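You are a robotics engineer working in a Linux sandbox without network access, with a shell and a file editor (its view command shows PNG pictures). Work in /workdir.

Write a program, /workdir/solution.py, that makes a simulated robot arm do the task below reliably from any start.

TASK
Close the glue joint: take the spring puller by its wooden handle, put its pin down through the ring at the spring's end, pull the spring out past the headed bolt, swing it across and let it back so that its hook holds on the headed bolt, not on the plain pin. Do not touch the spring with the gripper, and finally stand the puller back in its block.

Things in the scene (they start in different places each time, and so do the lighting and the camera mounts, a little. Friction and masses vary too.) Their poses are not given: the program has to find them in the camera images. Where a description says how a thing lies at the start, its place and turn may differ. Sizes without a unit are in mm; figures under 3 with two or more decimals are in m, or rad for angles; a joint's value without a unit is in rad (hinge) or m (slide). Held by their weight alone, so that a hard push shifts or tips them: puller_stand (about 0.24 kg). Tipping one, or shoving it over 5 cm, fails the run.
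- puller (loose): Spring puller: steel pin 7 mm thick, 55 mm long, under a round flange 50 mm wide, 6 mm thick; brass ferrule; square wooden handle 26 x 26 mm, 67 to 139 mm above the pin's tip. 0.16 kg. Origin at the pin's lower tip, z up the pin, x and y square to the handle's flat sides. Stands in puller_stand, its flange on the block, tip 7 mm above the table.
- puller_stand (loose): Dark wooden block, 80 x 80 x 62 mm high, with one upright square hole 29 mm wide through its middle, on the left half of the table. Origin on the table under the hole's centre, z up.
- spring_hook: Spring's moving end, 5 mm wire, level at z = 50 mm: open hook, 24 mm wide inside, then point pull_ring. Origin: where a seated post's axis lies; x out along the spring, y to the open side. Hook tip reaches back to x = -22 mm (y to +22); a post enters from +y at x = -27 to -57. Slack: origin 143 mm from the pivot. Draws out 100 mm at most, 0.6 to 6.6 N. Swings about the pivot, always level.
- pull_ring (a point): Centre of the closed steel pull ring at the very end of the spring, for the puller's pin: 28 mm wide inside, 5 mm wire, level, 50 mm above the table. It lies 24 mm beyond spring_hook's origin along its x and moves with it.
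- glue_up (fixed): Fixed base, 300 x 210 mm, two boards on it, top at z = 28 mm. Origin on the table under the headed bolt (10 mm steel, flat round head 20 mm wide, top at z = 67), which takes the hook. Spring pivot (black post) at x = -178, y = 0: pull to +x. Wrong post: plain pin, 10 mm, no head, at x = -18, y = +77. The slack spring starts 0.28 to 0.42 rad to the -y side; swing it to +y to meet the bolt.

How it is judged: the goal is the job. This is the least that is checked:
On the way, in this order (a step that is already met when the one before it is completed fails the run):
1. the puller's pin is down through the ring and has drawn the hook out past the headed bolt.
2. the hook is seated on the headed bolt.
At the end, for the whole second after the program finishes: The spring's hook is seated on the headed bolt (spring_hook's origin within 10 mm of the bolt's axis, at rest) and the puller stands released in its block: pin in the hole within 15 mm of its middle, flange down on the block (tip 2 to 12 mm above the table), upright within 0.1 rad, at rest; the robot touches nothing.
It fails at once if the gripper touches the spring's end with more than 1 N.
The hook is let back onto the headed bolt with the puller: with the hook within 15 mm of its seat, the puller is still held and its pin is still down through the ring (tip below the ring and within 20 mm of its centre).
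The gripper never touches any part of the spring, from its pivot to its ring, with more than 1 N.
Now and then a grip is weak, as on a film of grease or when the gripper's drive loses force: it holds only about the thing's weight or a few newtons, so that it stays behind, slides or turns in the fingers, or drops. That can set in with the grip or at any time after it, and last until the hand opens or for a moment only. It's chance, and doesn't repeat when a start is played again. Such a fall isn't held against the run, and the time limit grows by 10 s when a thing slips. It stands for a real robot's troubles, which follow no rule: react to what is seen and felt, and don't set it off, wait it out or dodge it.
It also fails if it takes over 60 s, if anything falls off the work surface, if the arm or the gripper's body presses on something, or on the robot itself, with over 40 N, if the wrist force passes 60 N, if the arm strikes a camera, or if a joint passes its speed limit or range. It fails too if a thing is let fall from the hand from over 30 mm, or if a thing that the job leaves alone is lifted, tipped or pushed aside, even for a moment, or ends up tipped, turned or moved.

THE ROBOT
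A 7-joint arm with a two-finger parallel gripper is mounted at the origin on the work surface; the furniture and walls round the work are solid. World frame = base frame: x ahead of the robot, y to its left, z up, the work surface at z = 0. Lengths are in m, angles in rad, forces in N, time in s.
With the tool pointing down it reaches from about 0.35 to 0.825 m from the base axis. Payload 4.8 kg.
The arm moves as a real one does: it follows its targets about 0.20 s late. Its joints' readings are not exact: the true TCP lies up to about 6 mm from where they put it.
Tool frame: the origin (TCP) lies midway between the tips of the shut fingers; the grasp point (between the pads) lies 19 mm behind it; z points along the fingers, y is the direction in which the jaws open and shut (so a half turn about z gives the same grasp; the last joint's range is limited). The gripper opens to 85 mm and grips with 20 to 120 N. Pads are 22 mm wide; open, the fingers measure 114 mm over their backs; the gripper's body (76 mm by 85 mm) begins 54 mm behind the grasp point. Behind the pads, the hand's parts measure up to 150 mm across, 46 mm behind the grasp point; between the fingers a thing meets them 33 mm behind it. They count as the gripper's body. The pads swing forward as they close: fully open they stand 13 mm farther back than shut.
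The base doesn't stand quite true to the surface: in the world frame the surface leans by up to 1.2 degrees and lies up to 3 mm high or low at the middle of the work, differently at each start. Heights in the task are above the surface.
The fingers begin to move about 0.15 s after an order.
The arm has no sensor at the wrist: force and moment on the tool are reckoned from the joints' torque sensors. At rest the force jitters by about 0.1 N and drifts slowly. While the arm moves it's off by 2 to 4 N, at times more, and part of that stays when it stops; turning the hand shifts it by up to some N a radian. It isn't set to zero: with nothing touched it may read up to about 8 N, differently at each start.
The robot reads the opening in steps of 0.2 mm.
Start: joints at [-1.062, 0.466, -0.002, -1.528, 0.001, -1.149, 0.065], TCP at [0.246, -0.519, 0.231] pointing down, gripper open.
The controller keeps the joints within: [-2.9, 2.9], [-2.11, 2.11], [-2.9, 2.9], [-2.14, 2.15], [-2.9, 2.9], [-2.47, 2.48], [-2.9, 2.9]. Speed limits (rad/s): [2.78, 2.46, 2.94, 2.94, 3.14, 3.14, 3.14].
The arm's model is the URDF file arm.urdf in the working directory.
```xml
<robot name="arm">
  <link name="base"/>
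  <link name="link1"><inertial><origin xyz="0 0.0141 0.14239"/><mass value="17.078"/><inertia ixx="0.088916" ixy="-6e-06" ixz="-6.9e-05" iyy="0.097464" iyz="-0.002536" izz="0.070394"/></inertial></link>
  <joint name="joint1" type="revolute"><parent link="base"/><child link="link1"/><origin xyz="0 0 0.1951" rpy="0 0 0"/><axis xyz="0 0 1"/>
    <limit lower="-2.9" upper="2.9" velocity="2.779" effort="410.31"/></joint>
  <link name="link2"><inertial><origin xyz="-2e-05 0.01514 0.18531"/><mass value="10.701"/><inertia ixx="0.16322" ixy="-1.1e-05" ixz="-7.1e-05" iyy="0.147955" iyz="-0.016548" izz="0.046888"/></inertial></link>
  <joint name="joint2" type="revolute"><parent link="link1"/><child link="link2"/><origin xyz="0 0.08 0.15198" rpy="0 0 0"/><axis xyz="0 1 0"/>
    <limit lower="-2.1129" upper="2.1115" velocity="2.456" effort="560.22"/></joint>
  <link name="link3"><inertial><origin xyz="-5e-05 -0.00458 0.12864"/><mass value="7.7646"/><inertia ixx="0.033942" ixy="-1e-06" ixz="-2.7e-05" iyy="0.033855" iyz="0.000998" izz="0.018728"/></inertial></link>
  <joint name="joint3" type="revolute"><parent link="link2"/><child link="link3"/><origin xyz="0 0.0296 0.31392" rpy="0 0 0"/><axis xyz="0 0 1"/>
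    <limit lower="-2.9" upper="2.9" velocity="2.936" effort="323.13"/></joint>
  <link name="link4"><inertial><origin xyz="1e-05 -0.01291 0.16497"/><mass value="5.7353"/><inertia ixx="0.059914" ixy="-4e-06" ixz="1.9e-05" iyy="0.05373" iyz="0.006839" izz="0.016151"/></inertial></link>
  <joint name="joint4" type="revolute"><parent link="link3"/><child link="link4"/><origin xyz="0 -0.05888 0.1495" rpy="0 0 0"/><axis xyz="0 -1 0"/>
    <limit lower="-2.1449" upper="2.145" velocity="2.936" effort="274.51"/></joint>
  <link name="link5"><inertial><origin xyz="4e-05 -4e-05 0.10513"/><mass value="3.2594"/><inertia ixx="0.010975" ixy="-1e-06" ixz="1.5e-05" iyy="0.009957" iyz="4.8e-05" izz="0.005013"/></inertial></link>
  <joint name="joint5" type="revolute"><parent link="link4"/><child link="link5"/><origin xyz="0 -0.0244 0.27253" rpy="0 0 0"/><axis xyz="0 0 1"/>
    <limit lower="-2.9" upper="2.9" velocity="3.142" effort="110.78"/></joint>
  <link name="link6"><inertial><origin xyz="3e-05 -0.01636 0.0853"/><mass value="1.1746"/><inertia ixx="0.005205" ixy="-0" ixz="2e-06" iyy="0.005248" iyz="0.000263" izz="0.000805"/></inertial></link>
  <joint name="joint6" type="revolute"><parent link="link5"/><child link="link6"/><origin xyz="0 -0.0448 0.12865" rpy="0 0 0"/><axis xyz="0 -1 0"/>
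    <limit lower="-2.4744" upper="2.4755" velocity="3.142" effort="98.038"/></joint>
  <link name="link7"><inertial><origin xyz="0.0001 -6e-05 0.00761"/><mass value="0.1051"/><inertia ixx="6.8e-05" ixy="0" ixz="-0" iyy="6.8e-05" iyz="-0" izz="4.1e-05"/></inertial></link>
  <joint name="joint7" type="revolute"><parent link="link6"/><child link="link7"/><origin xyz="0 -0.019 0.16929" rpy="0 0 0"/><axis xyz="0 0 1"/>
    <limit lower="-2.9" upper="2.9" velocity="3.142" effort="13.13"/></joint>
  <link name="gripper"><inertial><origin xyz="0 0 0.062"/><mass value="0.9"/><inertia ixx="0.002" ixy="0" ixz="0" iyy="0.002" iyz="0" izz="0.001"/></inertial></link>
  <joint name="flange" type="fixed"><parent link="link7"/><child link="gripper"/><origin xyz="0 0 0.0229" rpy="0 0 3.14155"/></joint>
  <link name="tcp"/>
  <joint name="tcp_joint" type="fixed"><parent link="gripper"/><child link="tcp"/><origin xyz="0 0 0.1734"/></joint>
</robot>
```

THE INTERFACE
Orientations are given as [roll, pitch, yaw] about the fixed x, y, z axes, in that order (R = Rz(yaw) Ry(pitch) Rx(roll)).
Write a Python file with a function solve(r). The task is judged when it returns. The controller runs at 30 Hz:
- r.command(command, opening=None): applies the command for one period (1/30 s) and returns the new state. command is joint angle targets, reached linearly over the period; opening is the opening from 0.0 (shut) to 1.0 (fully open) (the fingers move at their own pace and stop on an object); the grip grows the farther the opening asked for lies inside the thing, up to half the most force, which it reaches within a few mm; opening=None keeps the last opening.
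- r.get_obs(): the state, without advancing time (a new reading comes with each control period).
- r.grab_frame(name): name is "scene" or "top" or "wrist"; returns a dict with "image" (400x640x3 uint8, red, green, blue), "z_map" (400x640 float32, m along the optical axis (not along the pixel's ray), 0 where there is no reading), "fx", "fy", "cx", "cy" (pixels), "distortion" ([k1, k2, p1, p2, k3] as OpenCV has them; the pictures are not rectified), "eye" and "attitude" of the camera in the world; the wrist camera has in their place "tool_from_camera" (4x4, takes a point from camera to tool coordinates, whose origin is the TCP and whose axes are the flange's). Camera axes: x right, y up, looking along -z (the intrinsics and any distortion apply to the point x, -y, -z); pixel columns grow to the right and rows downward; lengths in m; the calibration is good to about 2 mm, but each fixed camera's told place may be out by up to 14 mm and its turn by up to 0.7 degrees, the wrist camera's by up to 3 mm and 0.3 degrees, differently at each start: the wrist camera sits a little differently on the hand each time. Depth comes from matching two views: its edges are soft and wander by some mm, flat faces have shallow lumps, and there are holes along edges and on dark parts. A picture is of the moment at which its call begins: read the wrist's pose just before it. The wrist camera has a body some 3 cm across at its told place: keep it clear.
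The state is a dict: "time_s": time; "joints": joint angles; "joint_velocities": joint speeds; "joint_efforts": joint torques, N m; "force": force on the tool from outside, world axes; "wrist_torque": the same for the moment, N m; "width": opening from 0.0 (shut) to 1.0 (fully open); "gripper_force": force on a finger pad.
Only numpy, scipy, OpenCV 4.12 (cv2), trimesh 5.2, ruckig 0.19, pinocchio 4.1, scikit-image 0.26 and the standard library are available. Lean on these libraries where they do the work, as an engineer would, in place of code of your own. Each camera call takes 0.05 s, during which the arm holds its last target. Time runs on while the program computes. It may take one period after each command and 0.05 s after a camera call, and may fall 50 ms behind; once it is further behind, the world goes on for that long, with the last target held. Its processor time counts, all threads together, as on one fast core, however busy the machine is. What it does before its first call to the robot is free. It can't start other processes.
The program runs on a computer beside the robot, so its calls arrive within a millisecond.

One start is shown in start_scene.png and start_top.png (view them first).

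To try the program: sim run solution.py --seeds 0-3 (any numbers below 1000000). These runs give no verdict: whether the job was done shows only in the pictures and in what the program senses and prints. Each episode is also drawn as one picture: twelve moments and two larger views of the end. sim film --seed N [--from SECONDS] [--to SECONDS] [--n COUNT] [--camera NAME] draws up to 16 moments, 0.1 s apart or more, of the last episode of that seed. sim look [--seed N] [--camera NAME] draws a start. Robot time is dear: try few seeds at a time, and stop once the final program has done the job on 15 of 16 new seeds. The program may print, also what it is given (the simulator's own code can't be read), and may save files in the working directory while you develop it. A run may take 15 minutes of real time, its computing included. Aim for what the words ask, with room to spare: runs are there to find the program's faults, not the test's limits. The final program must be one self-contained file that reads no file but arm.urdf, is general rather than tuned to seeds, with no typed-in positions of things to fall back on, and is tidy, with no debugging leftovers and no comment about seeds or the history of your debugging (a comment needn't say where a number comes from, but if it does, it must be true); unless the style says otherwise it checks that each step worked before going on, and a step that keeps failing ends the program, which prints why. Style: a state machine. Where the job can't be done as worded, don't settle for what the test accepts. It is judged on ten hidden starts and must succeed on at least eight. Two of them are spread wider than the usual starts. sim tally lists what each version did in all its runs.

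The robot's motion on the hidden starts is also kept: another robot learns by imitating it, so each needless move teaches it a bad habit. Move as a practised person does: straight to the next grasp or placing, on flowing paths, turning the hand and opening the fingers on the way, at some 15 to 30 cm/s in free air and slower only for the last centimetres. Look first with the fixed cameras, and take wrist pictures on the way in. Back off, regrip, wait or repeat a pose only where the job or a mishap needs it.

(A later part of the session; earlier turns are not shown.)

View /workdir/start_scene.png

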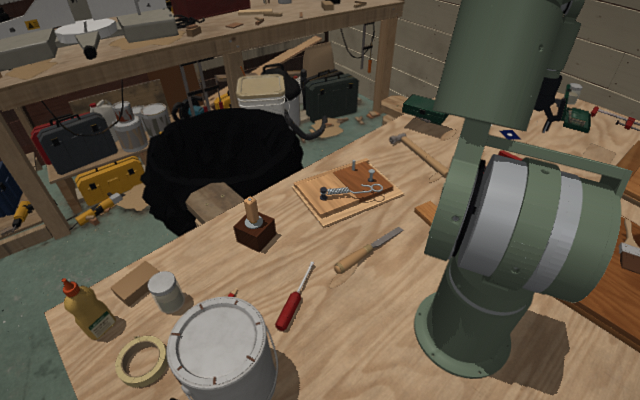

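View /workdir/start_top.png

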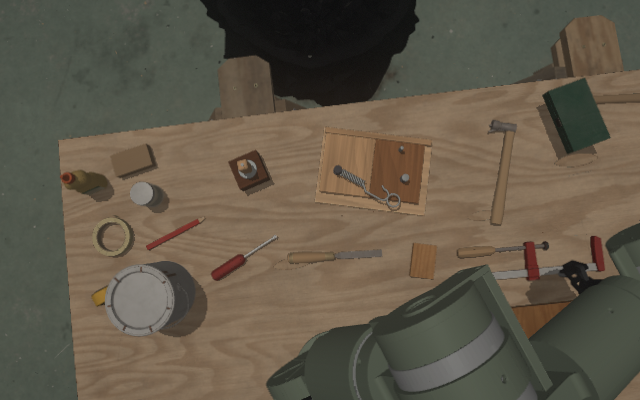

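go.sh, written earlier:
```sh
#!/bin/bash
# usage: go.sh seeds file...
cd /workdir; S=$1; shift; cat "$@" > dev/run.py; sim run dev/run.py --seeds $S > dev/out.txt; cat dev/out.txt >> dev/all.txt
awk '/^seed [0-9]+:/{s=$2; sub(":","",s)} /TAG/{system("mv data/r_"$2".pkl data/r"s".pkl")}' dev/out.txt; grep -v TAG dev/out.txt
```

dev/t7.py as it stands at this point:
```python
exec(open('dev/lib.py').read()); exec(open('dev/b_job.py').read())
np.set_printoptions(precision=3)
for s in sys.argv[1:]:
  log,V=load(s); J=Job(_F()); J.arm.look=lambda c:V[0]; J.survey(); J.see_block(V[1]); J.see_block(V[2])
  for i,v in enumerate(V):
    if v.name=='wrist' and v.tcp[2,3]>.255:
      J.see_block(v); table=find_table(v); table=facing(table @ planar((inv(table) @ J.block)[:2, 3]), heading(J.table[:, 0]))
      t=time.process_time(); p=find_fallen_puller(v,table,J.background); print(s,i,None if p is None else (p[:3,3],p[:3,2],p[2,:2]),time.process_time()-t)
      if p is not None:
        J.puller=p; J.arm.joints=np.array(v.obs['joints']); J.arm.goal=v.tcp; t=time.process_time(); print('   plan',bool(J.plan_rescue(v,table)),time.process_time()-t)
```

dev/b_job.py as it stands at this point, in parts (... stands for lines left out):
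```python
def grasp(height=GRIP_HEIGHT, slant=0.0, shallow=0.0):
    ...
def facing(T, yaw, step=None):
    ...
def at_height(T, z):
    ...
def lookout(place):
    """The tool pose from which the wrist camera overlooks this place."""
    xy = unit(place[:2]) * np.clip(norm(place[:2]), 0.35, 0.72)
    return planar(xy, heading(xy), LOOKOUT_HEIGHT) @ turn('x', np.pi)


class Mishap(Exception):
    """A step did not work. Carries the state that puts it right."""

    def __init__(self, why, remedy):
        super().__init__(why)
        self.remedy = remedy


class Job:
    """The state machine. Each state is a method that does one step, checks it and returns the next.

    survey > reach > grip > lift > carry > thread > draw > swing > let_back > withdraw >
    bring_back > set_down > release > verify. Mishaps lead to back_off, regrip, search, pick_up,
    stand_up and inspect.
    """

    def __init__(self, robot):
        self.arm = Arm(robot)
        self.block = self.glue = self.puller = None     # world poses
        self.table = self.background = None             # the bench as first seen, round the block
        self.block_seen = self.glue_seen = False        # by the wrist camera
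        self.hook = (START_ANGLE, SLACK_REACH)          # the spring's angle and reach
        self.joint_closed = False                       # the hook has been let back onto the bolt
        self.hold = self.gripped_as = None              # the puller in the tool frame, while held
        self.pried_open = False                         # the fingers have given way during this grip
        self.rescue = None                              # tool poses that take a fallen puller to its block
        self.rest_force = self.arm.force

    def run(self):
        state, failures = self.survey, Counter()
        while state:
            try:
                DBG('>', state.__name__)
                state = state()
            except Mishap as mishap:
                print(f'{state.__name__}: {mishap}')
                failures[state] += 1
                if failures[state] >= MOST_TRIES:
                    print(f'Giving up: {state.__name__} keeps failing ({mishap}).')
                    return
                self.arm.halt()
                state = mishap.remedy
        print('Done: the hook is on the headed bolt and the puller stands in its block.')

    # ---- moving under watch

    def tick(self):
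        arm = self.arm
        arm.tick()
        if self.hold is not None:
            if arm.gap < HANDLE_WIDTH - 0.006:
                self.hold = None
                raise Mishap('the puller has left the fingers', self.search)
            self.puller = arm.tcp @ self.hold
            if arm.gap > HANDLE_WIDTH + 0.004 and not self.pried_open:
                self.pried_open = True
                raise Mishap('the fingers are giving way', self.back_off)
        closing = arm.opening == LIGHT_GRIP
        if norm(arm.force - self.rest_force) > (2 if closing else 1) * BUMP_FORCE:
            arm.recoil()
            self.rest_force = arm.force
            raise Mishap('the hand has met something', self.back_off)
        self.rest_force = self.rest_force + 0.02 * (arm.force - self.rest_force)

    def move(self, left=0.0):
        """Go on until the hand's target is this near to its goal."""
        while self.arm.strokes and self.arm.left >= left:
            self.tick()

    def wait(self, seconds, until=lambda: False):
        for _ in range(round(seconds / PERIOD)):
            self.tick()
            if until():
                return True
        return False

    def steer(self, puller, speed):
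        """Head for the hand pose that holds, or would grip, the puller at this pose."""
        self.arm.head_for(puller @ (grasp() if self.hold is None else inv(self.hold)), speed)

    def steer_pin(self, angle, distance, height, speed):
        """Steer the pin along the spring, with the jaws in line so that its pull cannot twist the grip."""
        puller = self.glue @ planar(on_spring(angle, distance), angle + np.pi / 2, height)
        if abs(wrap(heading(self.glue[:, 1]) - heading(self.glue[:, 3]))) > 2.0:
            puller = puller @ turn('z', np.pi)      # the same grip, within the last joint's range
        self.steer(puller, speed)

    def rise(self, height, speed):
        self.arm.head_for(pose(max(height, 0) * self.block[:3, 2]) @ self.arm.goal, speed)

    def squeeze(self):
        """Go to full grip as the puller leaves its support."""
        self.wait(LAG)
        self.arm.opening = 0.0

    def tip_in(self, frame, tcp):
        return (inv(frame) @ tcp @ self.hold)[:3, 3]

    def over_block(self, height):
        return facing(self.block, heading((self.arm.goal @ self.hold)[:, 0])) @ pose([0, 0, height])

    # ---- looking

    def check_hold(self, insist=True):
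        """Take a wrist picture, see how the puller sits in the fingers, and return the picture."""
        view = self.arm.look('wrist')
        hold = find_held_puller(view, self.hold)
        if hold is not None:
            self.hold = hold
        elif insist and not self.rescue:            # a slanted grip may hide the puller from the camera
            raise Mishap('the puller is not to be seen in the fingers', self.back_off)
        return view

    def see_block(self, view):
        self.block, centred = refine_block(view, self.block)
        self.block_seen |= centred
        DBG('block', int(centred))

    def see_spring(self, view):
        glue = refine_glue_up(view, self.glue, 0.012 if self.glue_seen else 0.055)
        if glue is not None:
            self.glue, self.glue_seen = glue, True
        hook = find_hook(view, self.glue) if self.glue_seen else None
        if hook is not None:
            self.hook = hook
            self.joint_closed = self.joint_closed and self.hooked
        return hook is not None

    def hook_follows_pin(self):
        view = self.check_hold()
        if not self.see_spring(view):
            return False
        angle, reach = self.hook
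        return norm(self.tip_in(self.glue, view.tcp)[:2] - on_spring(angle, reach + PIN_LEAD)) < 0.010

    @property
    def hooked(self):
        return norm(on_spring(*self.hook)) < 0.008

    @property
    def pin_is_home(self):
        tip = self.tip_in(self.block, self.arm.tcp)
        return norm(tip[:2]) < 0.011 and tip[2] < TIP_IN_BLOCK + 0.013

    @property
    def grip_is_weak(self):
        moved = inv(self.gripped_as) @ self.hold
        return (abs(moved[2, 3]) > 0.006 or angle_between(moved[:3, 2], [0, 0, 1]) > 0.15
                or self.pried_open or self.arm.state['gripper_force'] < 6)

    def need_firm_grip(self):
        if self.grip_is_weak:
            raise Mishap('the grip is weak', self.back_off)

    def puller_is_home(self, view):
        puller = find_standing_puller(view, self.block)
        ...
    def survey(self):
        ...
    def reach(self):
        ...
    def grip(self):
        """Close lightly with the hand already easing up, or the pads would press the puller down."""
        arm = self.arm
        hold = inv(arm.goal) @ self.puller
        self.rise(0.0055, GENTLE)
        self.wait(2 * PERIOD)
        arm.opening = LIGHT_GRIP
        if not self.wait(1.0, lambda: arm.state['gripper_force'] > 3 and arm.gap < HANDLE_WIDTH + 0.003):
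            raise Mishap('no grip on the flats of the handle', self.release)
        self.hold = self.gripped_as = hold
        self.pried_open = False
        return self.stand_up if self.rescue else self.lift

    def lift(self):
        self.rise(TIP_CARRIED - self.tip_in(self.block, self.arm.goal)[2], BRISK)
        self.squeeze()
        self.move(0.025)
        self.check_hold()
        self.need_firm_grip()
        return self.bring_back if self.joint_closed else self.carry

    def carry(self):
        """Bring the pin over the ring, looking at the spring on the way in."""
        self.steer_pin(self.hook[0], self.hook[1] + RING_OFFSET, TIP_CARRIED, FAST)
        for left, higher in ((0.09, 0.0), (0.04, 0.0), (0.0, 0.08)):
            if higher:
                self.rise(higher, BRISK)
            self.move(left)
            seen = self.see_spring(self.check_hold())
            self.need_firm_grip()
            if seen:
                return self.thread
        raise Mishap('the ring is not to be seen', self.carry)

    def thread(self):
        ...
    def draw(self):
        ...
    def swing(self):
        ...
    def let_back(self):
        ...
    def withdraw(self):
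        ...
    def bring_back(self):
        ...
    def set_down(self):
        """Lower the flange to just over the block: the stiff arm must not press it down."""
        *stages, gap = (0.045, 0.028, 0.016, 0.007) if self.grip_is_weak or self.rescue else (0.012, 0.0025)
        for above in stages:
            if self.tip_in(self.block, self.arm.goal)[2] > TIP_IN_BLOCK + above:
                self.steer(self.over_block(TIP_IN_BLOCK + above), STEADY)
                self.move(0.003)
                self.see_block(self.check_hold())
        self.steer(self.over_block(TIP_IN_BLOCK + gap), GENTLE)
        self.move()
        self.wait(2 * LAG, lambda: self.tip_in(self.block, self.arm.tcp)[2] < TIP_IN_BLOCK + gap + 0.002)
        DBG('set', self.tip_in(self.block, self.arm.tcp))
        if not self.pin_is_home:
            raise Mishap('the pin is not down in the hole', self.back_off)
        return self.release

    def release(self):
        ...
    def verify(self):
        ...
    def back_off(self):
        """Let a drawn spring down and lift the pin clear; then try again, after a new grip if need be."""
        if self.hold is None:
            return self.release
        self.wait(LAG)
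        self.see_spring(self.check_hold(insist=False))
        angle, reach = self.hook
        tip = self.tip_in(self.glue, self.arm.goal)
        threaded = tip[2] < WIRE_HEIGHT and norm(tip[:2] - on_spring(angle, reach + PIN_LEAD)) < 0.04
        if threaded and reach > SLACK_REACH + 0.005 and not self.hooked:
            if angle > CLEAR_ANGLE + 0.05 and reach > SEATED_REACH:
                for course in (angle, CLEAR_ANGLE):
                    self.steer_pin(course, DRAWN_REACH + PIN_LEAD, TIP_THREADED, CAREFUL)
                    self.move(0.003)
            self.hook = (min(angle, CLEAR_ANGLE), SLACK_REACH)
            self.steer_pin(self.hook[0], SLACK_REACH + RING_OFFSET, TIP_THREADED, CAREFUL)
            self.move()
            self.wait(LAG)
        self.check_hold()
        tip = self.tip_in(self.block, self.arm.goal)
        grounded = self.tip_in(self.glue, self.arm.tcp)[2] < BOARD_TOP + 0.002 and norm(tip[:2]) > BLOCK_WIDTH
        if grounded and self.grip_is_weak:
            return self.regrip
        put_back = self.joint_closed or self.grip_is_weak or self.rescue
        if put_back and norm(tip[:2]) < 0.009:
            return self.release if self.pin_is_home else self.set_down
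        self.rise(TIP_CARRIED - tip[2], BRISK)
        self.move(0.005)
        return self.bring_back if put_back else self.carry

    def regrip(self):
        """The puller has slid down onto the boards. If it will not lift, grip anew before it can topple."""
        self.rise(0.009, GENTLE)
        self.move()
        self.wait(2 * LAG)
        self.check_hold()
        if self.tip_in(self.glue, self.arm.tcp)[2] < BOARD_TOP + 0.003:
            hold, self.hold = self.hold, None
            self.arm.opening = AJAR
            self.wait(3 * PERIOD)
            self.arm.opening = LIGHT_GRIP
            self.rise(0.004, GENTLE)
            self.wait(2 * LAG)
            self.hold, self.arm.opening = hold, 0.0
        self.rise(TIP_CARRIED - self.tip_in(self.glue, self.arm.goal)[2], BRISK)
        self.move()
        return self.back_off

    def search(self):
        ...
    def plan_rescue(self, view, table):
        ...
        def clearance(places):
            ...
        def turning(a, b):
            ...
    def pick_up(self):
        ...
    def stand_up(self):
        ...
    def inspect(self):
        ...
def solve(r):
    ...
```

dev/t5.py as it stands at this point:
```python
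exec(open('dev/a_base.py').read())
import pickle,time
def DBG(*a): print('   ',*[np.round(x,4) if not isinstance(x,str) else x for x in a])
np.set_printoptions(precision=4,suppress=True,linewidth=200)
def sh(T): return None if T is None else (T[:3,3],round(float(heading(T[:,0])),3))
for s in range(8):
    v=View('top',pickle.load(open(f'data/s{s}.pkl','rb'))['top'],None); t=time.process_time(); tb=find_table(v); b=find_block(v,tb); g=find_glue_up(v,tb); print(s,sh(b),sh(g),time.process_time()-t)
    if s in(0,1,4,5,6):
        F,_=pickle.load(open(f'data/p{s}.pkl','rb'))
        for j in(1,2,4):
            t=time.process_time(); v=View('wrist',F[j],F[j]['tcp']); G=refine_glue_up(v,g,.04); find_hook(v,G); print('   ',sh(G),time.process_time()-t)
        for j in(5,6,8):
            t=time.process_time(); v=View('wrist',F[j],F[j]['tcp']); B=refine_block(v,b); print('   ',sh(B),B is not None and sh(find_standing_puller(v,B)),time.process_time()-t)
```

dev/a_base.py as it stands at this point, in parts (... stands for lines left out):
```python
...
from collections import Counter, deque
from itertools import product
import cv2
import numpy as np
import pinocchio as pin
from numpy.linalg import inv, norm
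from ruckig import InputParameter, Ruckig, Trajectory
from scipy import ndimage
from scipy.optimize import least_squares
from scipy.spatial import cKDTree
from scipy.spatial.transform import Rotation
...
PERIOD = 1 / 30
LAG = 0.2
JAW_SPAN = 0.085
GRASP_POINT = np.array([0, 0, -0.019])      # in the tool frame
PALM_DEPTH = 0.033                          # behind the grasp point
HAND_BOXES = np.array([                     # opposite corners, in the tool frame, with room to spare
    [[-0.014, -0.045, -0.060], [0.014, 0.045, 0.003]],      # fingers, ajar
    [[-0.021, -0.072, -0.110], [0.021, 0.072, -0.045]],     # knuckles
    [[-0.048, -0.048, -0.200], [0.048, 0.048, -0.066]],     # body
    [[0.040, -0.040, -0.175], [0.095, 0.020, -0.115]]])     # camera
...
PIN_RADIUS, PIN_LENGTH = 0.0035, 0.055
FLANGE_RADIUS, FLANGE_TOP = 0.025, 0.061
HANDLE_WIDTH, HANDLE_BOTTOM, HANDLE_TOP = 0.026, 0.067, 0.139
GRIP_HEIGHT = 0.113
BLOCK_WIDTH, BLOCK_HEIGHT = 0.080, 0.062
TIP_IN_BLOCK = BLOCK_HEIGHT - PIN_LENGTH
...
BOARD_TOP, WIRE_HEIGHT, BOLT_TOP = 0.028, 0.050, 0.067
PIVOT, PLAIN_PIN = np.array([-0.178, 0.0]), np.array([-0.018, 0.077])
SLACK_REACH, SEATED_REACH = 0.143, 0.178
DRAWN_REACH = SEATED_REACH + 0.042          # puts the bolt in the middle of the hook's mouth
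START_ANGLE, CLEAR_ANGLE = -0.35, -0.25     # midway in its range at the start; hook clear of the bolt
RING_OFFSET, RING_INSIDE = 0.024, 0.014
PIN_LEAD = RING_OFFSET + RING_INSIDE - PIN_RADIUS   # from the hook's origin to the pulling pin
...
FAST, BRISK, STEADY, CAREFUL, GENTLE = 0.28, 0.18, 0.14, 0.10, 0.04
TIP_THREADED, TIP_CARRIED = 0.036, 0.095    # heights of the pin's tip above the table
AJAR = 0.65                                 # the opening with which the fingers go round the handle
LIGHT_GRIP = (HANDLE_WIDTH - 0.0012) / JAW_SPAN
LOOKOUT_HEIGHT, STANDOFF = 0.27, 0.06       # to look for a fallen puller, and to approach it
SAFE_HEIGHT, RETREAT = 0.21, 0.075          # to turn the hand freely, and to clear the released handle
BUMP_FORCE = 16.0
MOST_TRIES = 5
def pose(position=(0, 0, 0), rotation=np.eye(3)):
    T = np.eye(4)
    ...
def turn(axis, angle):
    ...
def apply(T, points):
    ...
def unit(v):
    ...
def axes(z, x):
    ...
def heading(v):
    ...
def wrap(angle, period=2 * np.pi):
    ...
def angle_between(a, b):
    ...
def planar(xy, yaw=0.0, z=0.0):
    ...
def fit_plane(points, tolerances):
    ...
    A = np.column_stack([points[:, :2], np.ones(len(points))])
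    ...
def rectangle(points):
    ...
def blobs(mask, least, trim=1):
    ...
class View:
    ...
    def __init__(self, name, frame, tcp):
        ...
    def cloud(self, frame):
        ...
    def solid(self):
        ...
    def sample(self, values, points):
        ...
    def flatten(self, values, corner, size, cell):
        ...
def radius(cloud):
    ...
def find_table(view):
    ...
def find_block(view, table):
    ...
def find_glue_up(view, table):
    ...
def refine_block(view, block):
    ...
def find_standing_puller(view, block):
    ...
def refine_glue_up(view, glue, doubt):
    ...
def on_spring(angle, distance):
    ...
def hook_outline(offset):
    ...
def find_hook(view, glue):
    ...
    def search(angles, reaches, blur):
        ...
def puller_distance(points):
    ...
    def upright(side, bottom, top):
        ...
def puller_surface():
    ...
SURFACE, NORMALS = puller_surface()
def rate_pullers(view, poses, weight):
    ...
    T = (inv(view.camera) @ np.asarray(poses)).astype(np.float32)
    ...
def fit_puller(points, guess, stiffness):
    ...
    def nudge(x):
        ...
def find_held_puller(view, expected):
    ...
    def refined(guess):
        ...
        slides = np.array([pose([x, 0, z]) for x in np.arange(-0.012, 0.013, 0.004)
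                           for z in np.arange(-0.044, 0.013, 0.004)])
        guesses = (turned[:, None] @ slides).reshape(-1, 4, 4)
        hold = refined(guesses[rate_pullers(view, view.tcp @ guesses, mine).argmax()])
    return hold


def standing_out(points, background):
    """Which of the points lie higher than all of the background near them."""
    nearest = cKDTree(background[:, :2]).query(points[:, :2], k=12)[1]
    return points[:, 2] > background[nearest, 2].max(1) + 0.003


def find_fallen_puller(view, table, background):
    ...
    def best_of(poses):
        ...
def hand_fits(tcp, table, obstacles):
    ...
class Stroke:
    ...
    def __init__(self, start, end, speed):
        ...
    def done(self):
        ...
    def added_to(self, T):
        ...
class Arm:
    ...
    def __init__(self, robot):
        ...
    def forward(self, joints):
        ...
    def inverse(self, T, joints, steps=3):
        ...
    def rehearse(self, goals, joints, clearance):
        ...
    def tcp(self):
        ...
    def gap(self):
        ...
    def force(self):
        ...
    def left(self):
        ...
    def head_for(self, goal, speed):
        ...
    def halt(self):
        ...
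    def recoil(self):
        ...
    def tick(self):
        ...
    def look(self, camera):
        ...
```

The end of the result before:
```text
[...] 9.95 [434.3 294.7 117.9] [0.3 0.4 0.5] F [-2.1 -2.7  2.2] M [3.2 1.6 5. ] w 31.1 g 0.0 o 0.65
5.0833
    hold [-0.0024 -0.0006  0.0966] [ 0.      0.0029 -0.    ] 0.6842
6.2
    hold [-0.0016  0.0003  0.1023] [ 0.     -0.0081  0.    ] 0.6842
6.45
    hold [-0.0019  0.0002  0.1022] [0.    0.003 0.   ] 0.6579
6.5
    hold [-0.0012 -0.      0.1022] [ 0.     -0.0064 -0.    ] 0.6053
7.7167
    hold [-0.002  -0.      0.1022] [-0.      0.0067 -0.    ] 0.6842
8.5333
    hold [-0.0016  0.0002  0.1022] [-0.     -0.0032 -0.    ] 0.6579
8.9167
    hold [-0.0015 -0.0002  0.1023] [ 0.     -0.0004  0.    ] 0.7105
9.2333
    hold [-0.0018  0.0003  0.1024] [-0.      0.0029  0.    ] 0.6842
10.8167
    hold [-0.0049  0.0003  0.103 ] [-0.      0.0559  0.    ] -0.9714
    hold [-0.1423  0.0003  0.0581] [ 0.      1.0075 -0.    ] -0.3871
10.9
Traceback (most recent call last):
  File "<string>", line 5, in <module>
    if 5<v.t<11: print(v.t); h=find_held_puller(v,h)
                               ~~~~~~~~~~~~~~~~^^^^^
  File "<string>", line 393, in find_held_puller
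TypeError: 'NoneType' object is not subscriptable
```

```bash
cd /workdir; python - <<'E'
def rep(s,a,b):
    assert s.count(a)==1,(a,s.count(a)); return s.replace(a,b)
s=open('dev/b_job.py').read()
s=rep(s,"""        if hold is not None:
            self.hold = hold
""","""        if hold is not None:
            self.slides += int(abs((inv(self.hold) @ hold)[2, 3]) > 0.003)
            self.hold = hold
        elif fingers_are_empty(view):
            self.hold = None
            raise Mishap('the puller has left the fingers', self.search)
""")
s=rep(s,"'the puller is not to be seen in the fingers'","'cannot make out how the puller sits in the fingers'")
s=rep(s,"""        self.pried_open = False                         #""","""        self.slides = 0                                 # how often it has been seen to slide in this grip
        self.pried_open = False                         #""")
s=rep(s,"        self.pried_open = False\n","        self.slides, self.pried_open = 0, False\n")
a=s.index("    @property\n    def grip_is_weak"); b=s.index("    def need_firm_grip")
s=s[:a]+'''    @property
    def pin_is_grounded(self):
        tip = self.tip_in(self.glue, self.arm.tcp)
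        return self.slides > 0 and tip[2] < BOARD_TOP + 0.002 and norm(tip[:2]) < 0.15

    @property
    def grip_is_weak(self):
        """One short slide that has stopped again does not count: the new hold is simply allowed for."""
        moved = inv(self.gripped_as) @ self.hold
        return (self.slides > 1 or abs(moved[2, 3]) > 0.014 or angle_between(moved[:3, 2], [0, 0, 1]) > 0.15
                or self.pin_is_grounded or self.pried_open or self.arm.state['gripper_force'] < 6)

'''+s[b:]
s=rep(s,"""        self.need_firm_grip()
        return self.bring_back if self.joint_closed else self.carry""","""        if self.slides or self.grip_is_weak:
            raise Mishap('the puller does not come up with the hand', self.set_down)
        return self.bring_back if self.joint_closed else self.carry""")
s=rep(s,"""        *stages, gap = (0.045, 0.028, 0.016, 0.007) if self.grip_is_weak or self.rescue else (0.012, 0.0025)
        for above in stages:
""","""        unsure = self.slides or self.grip_is_weak or self.rescue
        gap = 0.007 if self.rescue else 0.0025
        for above in (0.045, 0.028, 0.016) if unsure else (0.012,):
""")
a=s.index("        grounded = self.tip_in"); b=s.index("            return self.regrip")
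s=s[:a]+"        if self.pin_is_grounded:\n"+s[b:]
s=rep(s,"if self.tip_in(self.glue, self.arm.tcp)[2] < BOARD_TOP + 0.003:","if self.pin_is_grounded:")
# a slide in the lift is settled at rest, with a fresh look
s=rep(s,"come up with the hand', self.set_down)","come up with the hand', self.back_off)")
s=rep(s,"if put_back and norm(tip[:2]) < 0.009:","if (put_back or self.slides) and norm(tip[:2]) < 0.009:")
open('dev/b_job.py','w').write(s)
s=open('dev/a_base.py').read()
s=rep(s,"def standing_out(",'''def fingers_are_empty(view):
    return (abs(view.cloud(view.tcp) - GRASP_POINT) < [0.03, 0.005, 0.025]).all(-1).sum() < 30


def standing_out(''')
open('dev/a_base.py','w').write(s)
E
dev/go.sh 18 dev/a_base.py dev/b_job.py dev/rec.py dev/fault.py dev/plan.py | grep -v "hold \[\|block [01]"
cat dev/a_base.py dev/b_job.py | grep -v "DBG(" > solution.py; python -m py_compile solution.py; awk 'length>120' solution.py; sed -n '1,60p;/--- the job/,$p' solution.py
```

```text
seed 18: stopped at 25.88 s: the program stopped with an error, or used up its computing time (25.88 s)
  peaks (forces smoothed over 0.04 s; joint_speed as a share of its limit): {'wrist_N': 2.92, 'joint_speed': 0.36}
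  printed:
    Traceback (most recent call last):
      File "/workdir/dev/run.py", line 1181, in solve
        pickle.dump((R.log,R.frames),open('/workdir/data/r_%s.pkl'%tag,'wb'))
        ~~~~~~~~~~~^^^^^^^^^^^^^^^^^^^^^^^^^^^^^^^^^^^^^^^^^^^^^^^^^^^^^^^^^^
    OSError: [Errno 27] File too large
    lift: the puller does not come up with the hand
    lift: the puller does not come up with the hand
    lift: the puller does not come up with the hand
    lift: the puller does not come up with the hand
    lift: the puller does not come up with the hand
    Giving up: lift keeps failing (the puller does not come up with the hand).
    grip min (34, 15.05)
seed 18 drawn, picture: /workdir/pics/film_56_18.png
1 run
"""Close the glue joint: hook the spring on the headed bolt with the puller, then put the puller back.

A fixed camera finds things roughly and the wrist camera refines them on the way in.
Job is the state machine. Poses are 4x4 matrices; lengths are in m, angles in rad.
"""
from collections import Counter, deque
from itertools import product

import cv2
import numpy as np
import pinocchio as pin
from numpy.linalg import inv, norm
from ruckig import InputParameter, Ruckig, Trajectory
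from scipy import ndimage
from scipy.optimize import least_squares
from scipy.spatial import cKDTree
from scipy.spatial.transform import Rotation

cv2.setNumThreads(1)

# Robot
PERIOD = 1 / 30
LAG = 0.2
JAW_SPAN = 0.085
GRASP_POINT = np.array([0, 0, -0.019])      # in the tool frame
PALM_DEPTH = 0.033                          # behind the grasp point
HAND_BOXES = np.array([                     # opposite corners, in the tool frame, with room to spare
    [[-0.014, -0.045, -0.060], [0.014, 0.045, 0.003]],      # fingers, ajar
    [[-0.021, -0.072, -0.110], [0.021, 0.072, -0.045]],     # knuckles
    [[-0.048, -0.048, -0.200], [0.048, 0.048, -0.066]],     # body
    [[0.040, -0.040, -0.175], [0.095, 0.020, -0.115]]])     # camera

# Puller (heights above the pin's tip) and its block
PIN_RADIUS, PIN_LENGTH = 0.0035, 0.055
FLANGE_RADIUS, FLANGE_TOP = 0.025, 0.061
HANDLE_WIDTH, HANDLE_BOTTOM, HANDLE_TOP = 0.026, 0.067, 0.139
GRIP_HEIGHT = 0.113
BLOCK_WIDTH, BLOCK_HEIGHT = 0.080, 0.062
TIP_IN_BLOCK = BLOCK_HEIGHT - PIN_LENGTH

# Glue-up (origin under the headed bolt) and spring ("reach": from the pivot to the hook's origin)
BOARD_TOP, WIRE_HEIGHT, BOLT_TOP = 0.028, 0.050, 0.067
PIVOT, PLAIN_PIN = np.array([-0.178, 0.0]), np.array([-0.018, 0.077])
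SLACK_REACH, SEATED_REACH = 0.143, 0.178
DRAWN_REACH = SEATED_REACH + 0.042          # puts the bolt in the middle of the hook's mouth
START_ANGLE, CLEAR_ANGLE = -0.35, -0.25     # midway in its range at the start; hook clear of the bolt
RING_OFFSET, RING_INSIDE = 0.024, 0.014
PIN_LEAD = RING_OFFSET + RING_INSIDE - PIN_RADIUS   # from the hook's origin to the pulling pin

# Motion
FAST, BRISK, STEADY, CAREFUL, GENTLE = 0.28, 0.18, 0.14, 0.10, 0.04
TIP_THREADED, TIP_CARRIED = 0.036, 0.095    # heights of the pin's tip above the table
AJAR = 0.65                                 # the opening with which the fingers go round the handle
LIGHT_GRIP = (HANDLE_WIDTH - 0.0012) / JAW_SPAN
LOOKOUT_HEIGHT, STANDOFF = 0.27, 0.06       # to look for a fallen puller, and to approach it
SAFE_HEIGHT, RETREAT = 0.21, 0.075          # to turn the hand freely, and to clear the released handle
BUMP_FORCE = 16.0
MOST_TRIES = 5


# ---------------------------------------------------------------- the job

def grasp(height=GRIP_HEIGHT, slant=0.0, shallow=0.0):
    """The tool's pose in the puller's frame for a grip on the handle; straight from above by default."""
    return pose([0, 0, height]) @ turn('x', np.pi) @ turn('y', slant) @ pose(-GRASP_POINT - [0, 0, shallow])


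def facing(T, yaw, step=None):
    """T turned about its z axis towards this world yaw, in whole steps if a step is given."""
    angle = wrap(yaw - heading(T[:, 0]))
    return T @ turn('z', step * np.round(angle / step) if step else angle)


def at_height(T, z):
    return pose([*T[:2, 3], z], T[:3, :3])


def lookout(place):
    """The tool pose from which the wrist camera overlooks this place."""
    xy = unit(place[:2]) * np.clip(norm(place[:2]), 0.35, 0.72)
    return planar(xy, heading(xy), LOOKOUT_HEIGHT) @ turn('x', np.pi)


class Mishap(Exception):
    """A step did not work. Carries the state that puts it right."""

    def __init__(self, why, remedy):
        super().__init__(why)
        self.remedy = remedy


class Job:
    """The state machine. Each state is a method that does one step, checks it and returns the next.

    survey > reach > grip > lift > carry > thread > draw > swing > let_back > withdraw >
    bring_back > set_down > release > verify. Mishaps lead to back_off, regrip, search, pick_up,
    stand_up and inspect.
    """

    def __init__(self, robot):
        self.arm = Arm(robot)
        self.block = self.glue = self.puller = None     # world poses
        self.table = self.background = None             # the bench as first seen, round the block
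        self.block_seen = self.glue_seen = False        # by the wrist camera
        self.hook = (START_ANGLE, SLACK_REACH)          # the spring's angle and reach
        self.joint_closed = False                       # the hook has been let back onto the bolt
        self.hold = self.gripped_as = None              # the puller in the tool frame, while held
        self.slides = 0                                 # how often it has been seen to slide in this grip
        self.pried_open = False                         # the fingers have given way during this grip
        self.rescue = None                              # tool poses that take a fallen puller to its block
        self.rest_force = self.arm.force

    def run(self):
        state, failures = self.survey, Counter()
        while state:
            try:
                state = state()
            except Mishap as mishap:
                print(f'{state.__name__}: {mishap}')
                failures[state] += 1
                if failures[state] >= MOST_TRIES:
                    print(f'Giving up: {state.__name__} keeps failing ({mishap}).')
                    return
                self.arm.halt()
                state = mishap.remedy
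        print('Done: the hook is on the headed bolt and the puller stands in its block.')

    # ---- moving under watch

    def tick(self):
        arm = self.arm
        arm.tick()
        if self.hold is not None:
            if arm.gap < HANDLE_WIDTH - 0.006:
                self.hold = None
                raise Mishap('the puller has left the fingers', self.search)
            self.puller = arm.tcp @ self.hold
            if arm.gap > HANDLE_WIDTH + 0.004 and not self.pried_open:
                self.pried_open = True
                raise Mishap('the fingers are giving way', self.back_off)
        closing = arm.opening == LIGHT_GRIP
        if norm(arm.force - self.rest_force) > (2 if closing else 1) * BUMP_FORCE:
            arm.recoil()
            self.rest_force = arm.force
            raise Mishap('the hand has met something', self.back_off)
        self.rest_force = self.rest_force + 0.02 * (arm.force - self.rest_force)

    def move(self, left=0.0):
        """Go on until the hand's target is this near to its goal."""
        while self.arm.strokes and self.arm.left >= left:
            self.tick()

    def wait(self, seconds, until=lambda: False):
        for _ in range(round(seconds / PERIOD)):
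            self.tick()
            if until():
                return True
        return False

    def steer(self, puller, speed):
        """Head for the hand pose that holds, or would grip, the puller at this pose."""
        self.arm.head_for(puller @ (grasp() if self.hold is None else inv(self.hold)), speed)

    def steer_pin(self, angle, distance, height, speed):
        """Steer the pin along the spring, with the jaws in line so that its pull cannot twist the grip."""
        puller = self.glue @ planar(on_spring(angle, distance), angle + np.pi / 2, height)
        if abs(wrap(heading(self.glue[:, 1]) - heading(self.glue[:, 3]))) > 2.0:
            puller = puller @ turn('z', np.pi)      # the same grip, within the last joint's range
        self.steer(puller, speed)

    def rise(self, height, speed):
        self.arm.head_for(pose(max(height, 0) * self.block[:3, 2]) @ self.arm.goal, speed)

    def squeeze(self):
        """Go to full grip as the puller leaves its support."""
        self.wait(LAG)
        self.arm.opening = 0.0

    def tip_in(self, frame, tcp):
        return (inv(frame) @ tcp @ self.hold)[:3, 3]

    def over_block(self, height):
        return facing(self.block, heading((self.arm.goal @ self.hold)[:, 0])) @ pose([0, 0, height])

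    # ---- looking

    def check_hold(self, insist=True):
        """Take a wrist picture, see how the puller sits in the fingers, and return the picture."""
        view = self.arm.look('wrist')
        hold = find_held_puller(view, self.hold)
        if hold is not None:
            self.slides += int(abs((inv(self.hold) @ hold)[2, 3]) > 0.003)
            self.hold = hold
        elif fingers_are_empty(view):
            self.hold = None
            raise Mishap('the puller has left the fingers', self.search)
        elif insist and not self.rescue:            # a slanted grip may hide the puller from the camera
            raise Mishap('cannot make out how the puller sits in the fingers', self.back_off)
        return view

    def see_block(self, view):
        self.block, centred = refine_block(view, self.block)
        self.block_seen |= centred

    def see_spring(self, view):
        glue = refine_glue_up(view, self.glue, 0.012 if self.glue_seen else 0.055)
        if glue is not None:
            self.glue, self.glue_seen = glue, True
        hook = find_hook(view, self.glue) if self.glue_seen else None
        if hook is not None:
            self.hook = hook
            self.joint_closed = self.joint_closed and self.hooked
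        return hook is not None

    def hook_follows_pin(self):
        view = self.check_hold()
        if not self.see_spring(view):
            return False
        angle, reach = self.hook
        return norm(self.tip_in(self.glue, view.tcp)[:2] - on_spring(angle, reach + PIN_LEAD)) < 0.010

    @property
    def hooked(self):
        return norm(on_spring(*self.hook)) < 0.008

    @property
    def pin_is_home(self):
        tip = self.tip_in(self.block, self.arm.tcp)
        return norm(tip[:2]) < 0.011 and tip[2] < TIP_IN_BLOCK + 0.013

    @property
    def pin_is_grounded(self):
        tip = self.tip_in(self.glue, self.arm.tcp)
        return self.slides > 0 and tip[2] < BOARD_TOP + 0.002 and norm(tip[:2]) < 0.15

    @property
    def grip_is_weak(self):
        """One short slide that has stopped again does not count: the new hold is simply allowed for."""
        moved = inv(self.gripped_as) @ self.hold
        return (self.slides > 1 or abs(moved[2, 3]) > 0.014 or angle_between(moved[:3, 2], [0, 0, 1]) > 0.15
                or self.pin_is_grounded or self.pried_open or self.arm.state['gripper_force'] < 6)

    def need_firm_grip(self):
        if self.grip_is_weak:
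            raise Mishap('the grip is weak', self.back_off)

    def puller_is_home(self, view):
        puller = find_standing_puller(view, self.block)
        return puller is not None and norm((inv(self.block) @ puller)[:2, 3]) < 0.013

    # ---- states of the job

    def survey(self):
        for camera in ('top', 'scene'):
            view = self.arm.look(camera)
            table = find_table(view)
            if self.block is None:
                self.block = self.table = find_block(view, table)
                if self.block is not None:
                    cloud = view.cloud(self.table)
                    self.background = cloud[(cloud[..., 2] > -0.01) & (cloud[..., 2] < 0.3)]
            if self.glue is None:
                self.glue = find_glue_up(view, table)
            if self.block is not None and self.glue is not None:
                return self.reach
        missing = 'puller in its block' if self.block is None else 'glue-up'
        raise Mishap(f'the fixed cameras do not show the {missing}', self.survey)

    def reach(self):
        """Bring the open hand down round the handle, looking at it on the way in."""
        self.arm.opening, self.rescue = AJAR, None
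        if norm((self.arm.goal - self.block)[:2, 3]) < 0.02:
            yaw = heading(self.arm.goal[:, 0])
        else:
            yaw = heading(self.block[:, 3]) - 0.6   # so that the fingers do not hide the block
        self.puller, seen = facing(self.block, yaw) @ pose([0, 0, TIP_IN_BLOCK]), False
        self.steer(self.puller @ pose([0, 0, 0.085]), FAST)
        for left, above in ((0.14, 0.075), (0.03, 0.06)):
            self.move(left)
            view = self.arm.look('wrist')
            self.see_block(view)
            puller = find_standing_puller(view, self.block)
            if puller is not None:
                self.puller, seen = facing(puller, heading(self.puller[:, 0]), np.pi / 2), True
                self.steer(self.puller @ pose([0, 0, above]), BRISK)
                if not self.block_seen:
                    self.block = puller @ pose([0, 0, -TIP_IN_BLOCK])
        if not seen:
            raise Mishap('the puller is not to be seen in its block', self.search)
        self.move(0.03)
        self.steer(self.puller @ pose([0, 0, -0.001]), STEADY)
        self.move()
        return self.grip

    def grip(self):
        """Close lightly with the hand already easing up, or the pads would press the puller down."""
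        arm = self.arm
        hold = inv(arm.goal) @ self.puller
        self.rise(0.0055, GENTLE)
        self.wait(2 * PERIOD)
        arm.opening = LIGHT_GRIP
        if not self.wait(1.0, lambda: arm.state['gripper_force'] > 3 and arm.gap < HANDLE_WIDTH + 0.003):
            raise Mishap('no grip on the flats of the handle', self.release)
        self.hold = self.gripped_as = hold
        self.slides, self.pried_open = 0, False
        return self.stand_up if self.rescue else self.lift

    def lift(self):
        self.rise(TIP_CARRIED - self.tip_in(self.block, self.arm.goal)[2], BRISK)
        self.squeeze()
        self.move(0.025)
        self.check_hold()
        if self.slides or self.grip_is_weak:
            raise Mishap('the puller does not come up with the hand', self.back_off)
        return self.bring_back if self.joint_closed else self.carry

    def carry(self):
        """Bring the pin over the ring, looking at the spring on the way in."""
        self.steer_pin(self.hook[0], self.hook[1] + RING_OFFSET, TIP_CARRIED, FAST)
        for left, higher in ((0.09, 0.0), (0.04, 0.0), (0.0, 0.08)):
            if higher:
                self.rise(higher, BRISK)
            self.move(left)
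            seen = self.see_spring(self.check_hold())
            self.need_firm_grip()
            if seen:
                return self.thread
        raise Mishap('the ring is not to be seen', self.carry)

    def thread(self):
        angle, reach = self.hook
        self.steer_pin(angle, reach + RING_OFFSET, BOLT_TOP + 0.014, CAREFUL)
        self.move(0.012)
        self.steer_pin(angle, reach + RING_OFFSET, TIP_THREADED, CAREFUL)
        self.move(0.003)
        self.see_spring(self.check_hold())
        ring = on_spring(self.hook[0], self.hook[1] + RING_OFFSET)
        if norm(self.tip_in(self.glue, self.arm.goal)[:2] - ring) > RING_INSIDE:
            raise Mishap('the pin has missed the ring', self.back_off)
        self.need_firm_grip()
        return self.draw

    def draw(self):
        """Pull the hook out past the bolt: well to the side of it, or straight off it if caught there."""
        angle, reach = self.hook
        course = 0.0 if self.hooked else min(angle + 0.05, CLEAR_ANGLE)
        if angle > course + 0.05:
            self.steer_pin(course, reach + PIN_LEAD, TIP_THREADED, CAREFUL)
            self.move(0.006)
        self.steer_pin(course, DRAWN_REACH + PIN_LEAD, TIP_THREADED, CAREFUL)
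        self.move(0.008)
        if not self.hook_follows_pin():
            raise Mishap('the hook has not come out with the pin', self.back_off)
        self.need_firm_grip()
        return self.swing

    def swing(self):
        self.steer_pin(0.0, DRAWN_REACH + PIN_LEAD, TIP_THREADED, CAREFUL)
        self.move(0.003)
        if not self.hook_follows_pin():
            raise Mishap('the hook has not swung across with the pin', self.back_off)
        if abs(self.tip_in(self.glue, self.arm.goal)[1]) > 0.007:
            raise Mishap('the hook is not in line with the bolt', self.swing)
        return self.let_back

    def let_back(self):
        """Ease the hook onto the bolt, until the pin stands free in the middle of the ring."""
        self.steer_pin(0.0, SEATED_REACH + RING_OFFSET + 0.001, TIP_THREADED, 0.07)
        self.move()
        self.joint_closed = self.see_spring(self.check_hold()) and self.hooked
        if not self.joint_closed:
            raise Mishap('the hook is not seated on the bolt', self.back_off)
        self.need_firm_grip()
        return self.withdraw

    def withdraw(self):
        self.rise(TIP_CARRIED - self.tip_in(self.glue, self.arm.goal)[2], BRISK)
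        self.move(0.015)
        self.see_spring(self.check_hold())
        if not self.joint_closed:
            raise Mishap('the hook has not stayed on the bolt', self.back_off)
        self.need_firm_grip()
        return self.bring_back

    def bring_back(self):
        self.steer(self.over_block(TIP_CARRIED), FAST)
        self.move(0.08)
        self.see_block(self.check_hold())
        self.steer(self.over_block(TIP_CARRIED - 0.008), CAREFUL)
        self.move(0.008)
        return self.set_down

    def set_down(self):
        """Lower the flange to just over the block: the stiff arm must not press it down."""
        unsure = self.slides or self.grip_is_weak or self.rescue
        gap = 0.007 if self.rescue else 0.0025
        for above in (0.045, 0.028, 0.016) if unsure else (0.012,):
            if self.tip_in(self.block, self.arm.goal)[2] > TIP_IN_BLOCK + above:
                self.steer(self.over_block(TIP_IN_BLOCK + above), STEADY)
                self.move(0.003)
                self.see_block(self.check_hold())
        self.steer(self.over_block(TIP_IN_BLOCK + gap), GENTLE)
        self.move()
        self.wait(2 * LAG, lambda: self.tip_in(self.block, self.arm.tcp)[2] < TIP_IN_BLOCK + gap + 0.002)
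        if not self.pin_is_home:
            raise Mishap('the pin is not down in the hole', self.back_off)
        return self.release

    def release(self):
        arm = self.arm
        self.hold, arm.opening = None, AJAR
        if not self.wait(1.0, lambda: arm.gap > HANDLE_WIDTH + 0.006):
            raise Mishap('the fingers do not open', self.release)
        arm.head_for(arm.goal @ pose([0, 0, -RETREAT]), BRISK)
        if self.rescue:
            self.move(0.02)
            return self.search
        self.move()
        return self.verify

    def verify(self):
        view = self.arm.look('wrist')
        self.see_block(view)
        if not self.puller_is_home(view):
            raise Mishap('the puller does not stand in the middle of its block', self.search)
        return None if self.joint_closed else self.reach

    # ---- states for mishaps

    def back_off(self):
        """Let a drawn spring down and lift the pin clear; then try again, after a new grip if need be."""
        if self.hold is None:
            return self.release
        self.wait(LAG)
        self.see_spring(self.check_hold(insist=False))
        angle, reach = self.hook
        tip = self.tip_in(self.glue, self.arm.goal)
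        threaded = tip[2] < WIRE_HEIGHT and norm(tip[:2] - on_spring(angle, reach + PIN_LEAD)) < 0.04
        if threaded and reach > SLACK_REACH + 0.005 and not self.hooked:
            if angle > CLEAR_ANGLE + 0.05 and reach > SEATED_REACH:
                for course in (angle, CLEAR_ANGLE):
                    self.steer_pin(course, DRAWN_REACH + PIN_LEAD, TIP_THREADED, CAREFUL)
                    self.move(0.003)
            self.hook = (min(angle, CLEAR_ANGLE), SLACK_REACH)
            self.steer_pin(self.hook[0], SLACK_REACH + RING_OFFSET, TIP_THREADED, CAREFUL)
            self.move()
            self.wait(LAG)
        self.check_hold()
        tip = self.tip_in(self.block, self.arm.goal)
        if self.pin_is_grounded:
            return self.regrip
        put_back = self.joint_closed or self.grip_is_weak or self.rescue
        if (put_back or self.slides) and norm(tip[:2]) < 0.009:
            return self.release if self.pin_is_home else self.set_down
        self.rise(TIP_CARRIED - tip[2], BRISK)
        self.move(0.005)
        return self.bring_back if put_back else self.carry

    def regrip(self):
        """The puller has slid down onto the boards. If it will not lift, grip anew before it can topple."""
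        self.rise(0.009, GENTLE)
        self.move()
        self.wait(2 * LAG)
        self.check_hold()
        if self.pin_is_grounded:
            hold, self.hold = self.hold, None
            self.arm.opening = AJAR
            self.wait(3 * PERIOD)
            self.arm.opening = LIGHT_GRIP
            self.rise(0.004, GENTLE)
            self.wait(2 * LAG)
            self.hold, self.arm.opening = hold, 0.0
        self.rise(TIP_CARRIED - self.tip_in(self.glue, self.arm.goal)[2], BRISK)
        self.move()
        return self.back_off

    def search(self):
        """Look for the puller: round where it was last, then over the block, the glue-up and the way between."""
        arm = self.arm
        arm.opening = 1.0
        last, block, glue = self.puller[:3, 3], self.block[:3, 3], self.glue[:3, 3]
        if not self.rescue and norm((last - block)[:2]) < 0.02:
            self.wait(2 * LAG)
            if find_standing_puller(arm.look('wrist'), self.block) is not None:
                return self.release if self.joint_closed else self.reach
        self.rise(SAFE_HEIGHT - arm.goal[2, 3], BRISK)
        self.move(0.02)
        middle = (block + glue) / 2
        for place in (last, 0.7 * last, 1.25 * last, block, middle, glue, 0.7 * middle):
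            arm.head_for(lookout(place), FAST)
            self.move()
            self.wait(LAG)
            view = arm.look('wrist')
            self.see_block(view)
            self.see_spring(view)
            if find_standing_puller(view, self.block) is not None:
                return self.inspect if self.joint_closed and self.puller_is_home(view) else self.reach
            table = find_table(view)
            table = facing(table @ planar((inv(table) @ self.block)[:2, 3]), heading(self.table[:, 0]))
            puller = find_fallen_puller(view, table, self.background)
            if puller is not None:
                self.puller = puller
                self.rescue = self.plan_rescue(view, table)
                if not self.rescue:
                    raise Mishap('the puller lies where the hand cannot safely take it', self.search)
                return self.pick_up
        raise Mishap('the puller is nowhere to be seen', self.search)

    def plan_rescue(self, view, table):
        """Tool poses from a slanted grip on the fallen puller to holding it upright over its block."""
        arm, puller = self.arm, self.puller
        points = view.cloud(table)[view.solid()][::3]
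        points = apply(table, points[(points[..., 2] > 0.004) & (points[..., 2] < 0.22)])
        obstacles = points[puller_distance(apply(inv(puller), points)) > 0.010]
        bench = cKDTree(apply(table, self.background[::4]))

        def clearance(places):
            return bench.query(places, distance_upper_bound=0.15)[0]

        def turning(a, b):
            return norm(pin.log3(a[:3, :3].T @ b[:3, :3]))

        grips = []
        for quarter, slant, height, shallow in product(range(4), np.radians(np.arange(-90, 91, 10)),
                                                       (0.088, 0.100, GRIP_HEIGHT, 0.123), (0, 0.005, 0.010, 0.014)):
            tcp = puller @ turn('z', quarter * np.pi / 2) @ grasp(height, slant, shallow)
            lean = angle_between(tcp[:3, 2], [0, 0, -1])
            behind = (HANDLE_TOP - height) * np.cos(slant) + HANDLE_WIDTH / 2 * abs(np.sin(slant)) - shallow
            if lean < 1.0 and abs(tcp[2, 1]) < 0.6 and behind < PALM_DEPTH - 0.004:
                awkward = slant ** 2 + lean ** 2 + 0.1 * turning(arm.goal, tcp)
                grips.append((awkward + 20 * (shallow + abs(height - GRIP_HEIGHT)), tcp))
        ring = apply(self.glue, [*on_spring(self.hook[0], self.hook[1] + RING_OFFSET), WIRE_HEIGHT])
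        hole = apply(self.block, [0, 0, BLOCK_HEIGHT])
        caught = min(norm(apply(puller, [0, 0, PIN_LENGTH / 2]) - p) for p in (ring, hole)) < 0.03
        for _, tcp in sorted(grips, key=lambda g: g[0]):
            ready = tcp @ pose([0, 0, -STANDOFF])
            if not (hand_fits(tcp, table, obstacles) and hand_fits(ready, table, obstacles)):
                continue
            freed = pose(0.045 * (puller[:3, 2] if caught else table[:3, 2])) @ tcp
            raised = at_height(freed, SAFE_HEIGHT)
            joints = arm.rehearse([at_height(ready, SAFE_HEIGHT), ready, tcp, freed, raised], arm.joints, clearance)
            if joints is None:
                continue
            ends = [self.block @ planar((0, 0), yaw, TIP_CARRIED) @ inv(puller) @ tcp
                    for yaw in np.radians(np.arange(0, 360, 30))]
            for end in sorted(ends, key=lambda end: turning(raised, end)):
                lowered = pose([0, 0, TIP_IN_BLOCK - TIP_CARRIED]) @ end
                away = lowered @ pose([0, 0, -RETREAT - 0.015])
                path = [end, lowered, away, at_height(away, SAFE_HEIGHT), lookout(self.block[:3, 3])]
                if hand_fits(lowered, table, obstacles) and arm.rehearse(path, joints, clearance) is not None:
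                    return [tcp, freed, raised, end]
        return None

    def pick_up(self):
        """Bring the open hand round the fallen puller's handle, with a close look on the way."""
        arm = self.arm
        arm.opening = AJAR
        ready = self.rescue[0] @ pose([0, 0, -STANDOFF])
        arm.head_for(at_height(ready, SAFE_HEIGHT), FAST)
        self.move(0.02)
        arm.head_for(ready, BRISK)
        self.move()
        view = arm.look('wrist')
        points = view.cloud(self.table)[::2, ::2]
        points = apply(self.table, points[np.isfinite(points[..., 2])])
        shifts = [pose(shift) @ self.puller for shift in product(np.linspace(-0.009, 0.009, 7), repeat=3)]
        ratings = rate_pullers(view, shifts, np.isfinite(view.depth))
        if ratings.max() < 0.25:
            raise Mishap('the puller is not where it was seen', self.search)
        guess = np.mean([shift for shift, rating in zip(shifts, ratings) if rating > ratings.max() - 0.05], axis=0)
        puller = fit_puller(points, guess, np.array([1, 1, 1, 1000, 1000, 1000]))
        self.rescue[:2] = [puller @ inv(self.puller) @ tcp for tcp in self.rescue[:2]]
        self.puller = puller
        arm.head_for(self.rescue[0], 0.06)
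        self.move()
        return self.grip

    def stand_up(self):
        """Lift the fallen puller clear and turn it upright on the way to its block."""
        _, freed, raised, end = self.rescue
        self.arm.head_for(freed, CAREFUL)
        self.squeeze()
        self.move(0.008)
        self.arm.head_for(raised, BRISK)
        self.move(0.03)
        self.arm.head_for(end, FAST)
        self.move(0.03)
        return self.bring_back

    def inspect(self):
        """After a fall, make sure that the hook is still on the bolt."""
        self.arm.head_for(lookout(apply(self.glue, [*PIVOT, 0])), FAST)
        self.move()
        if not self.see_spring(self.arm.look('wrist')):
            raise Mishap('the hook is not to be seen', self.inspect)
        return None if self.joint_closed else self.reach


def solve(r):
    Job(r).run()
```

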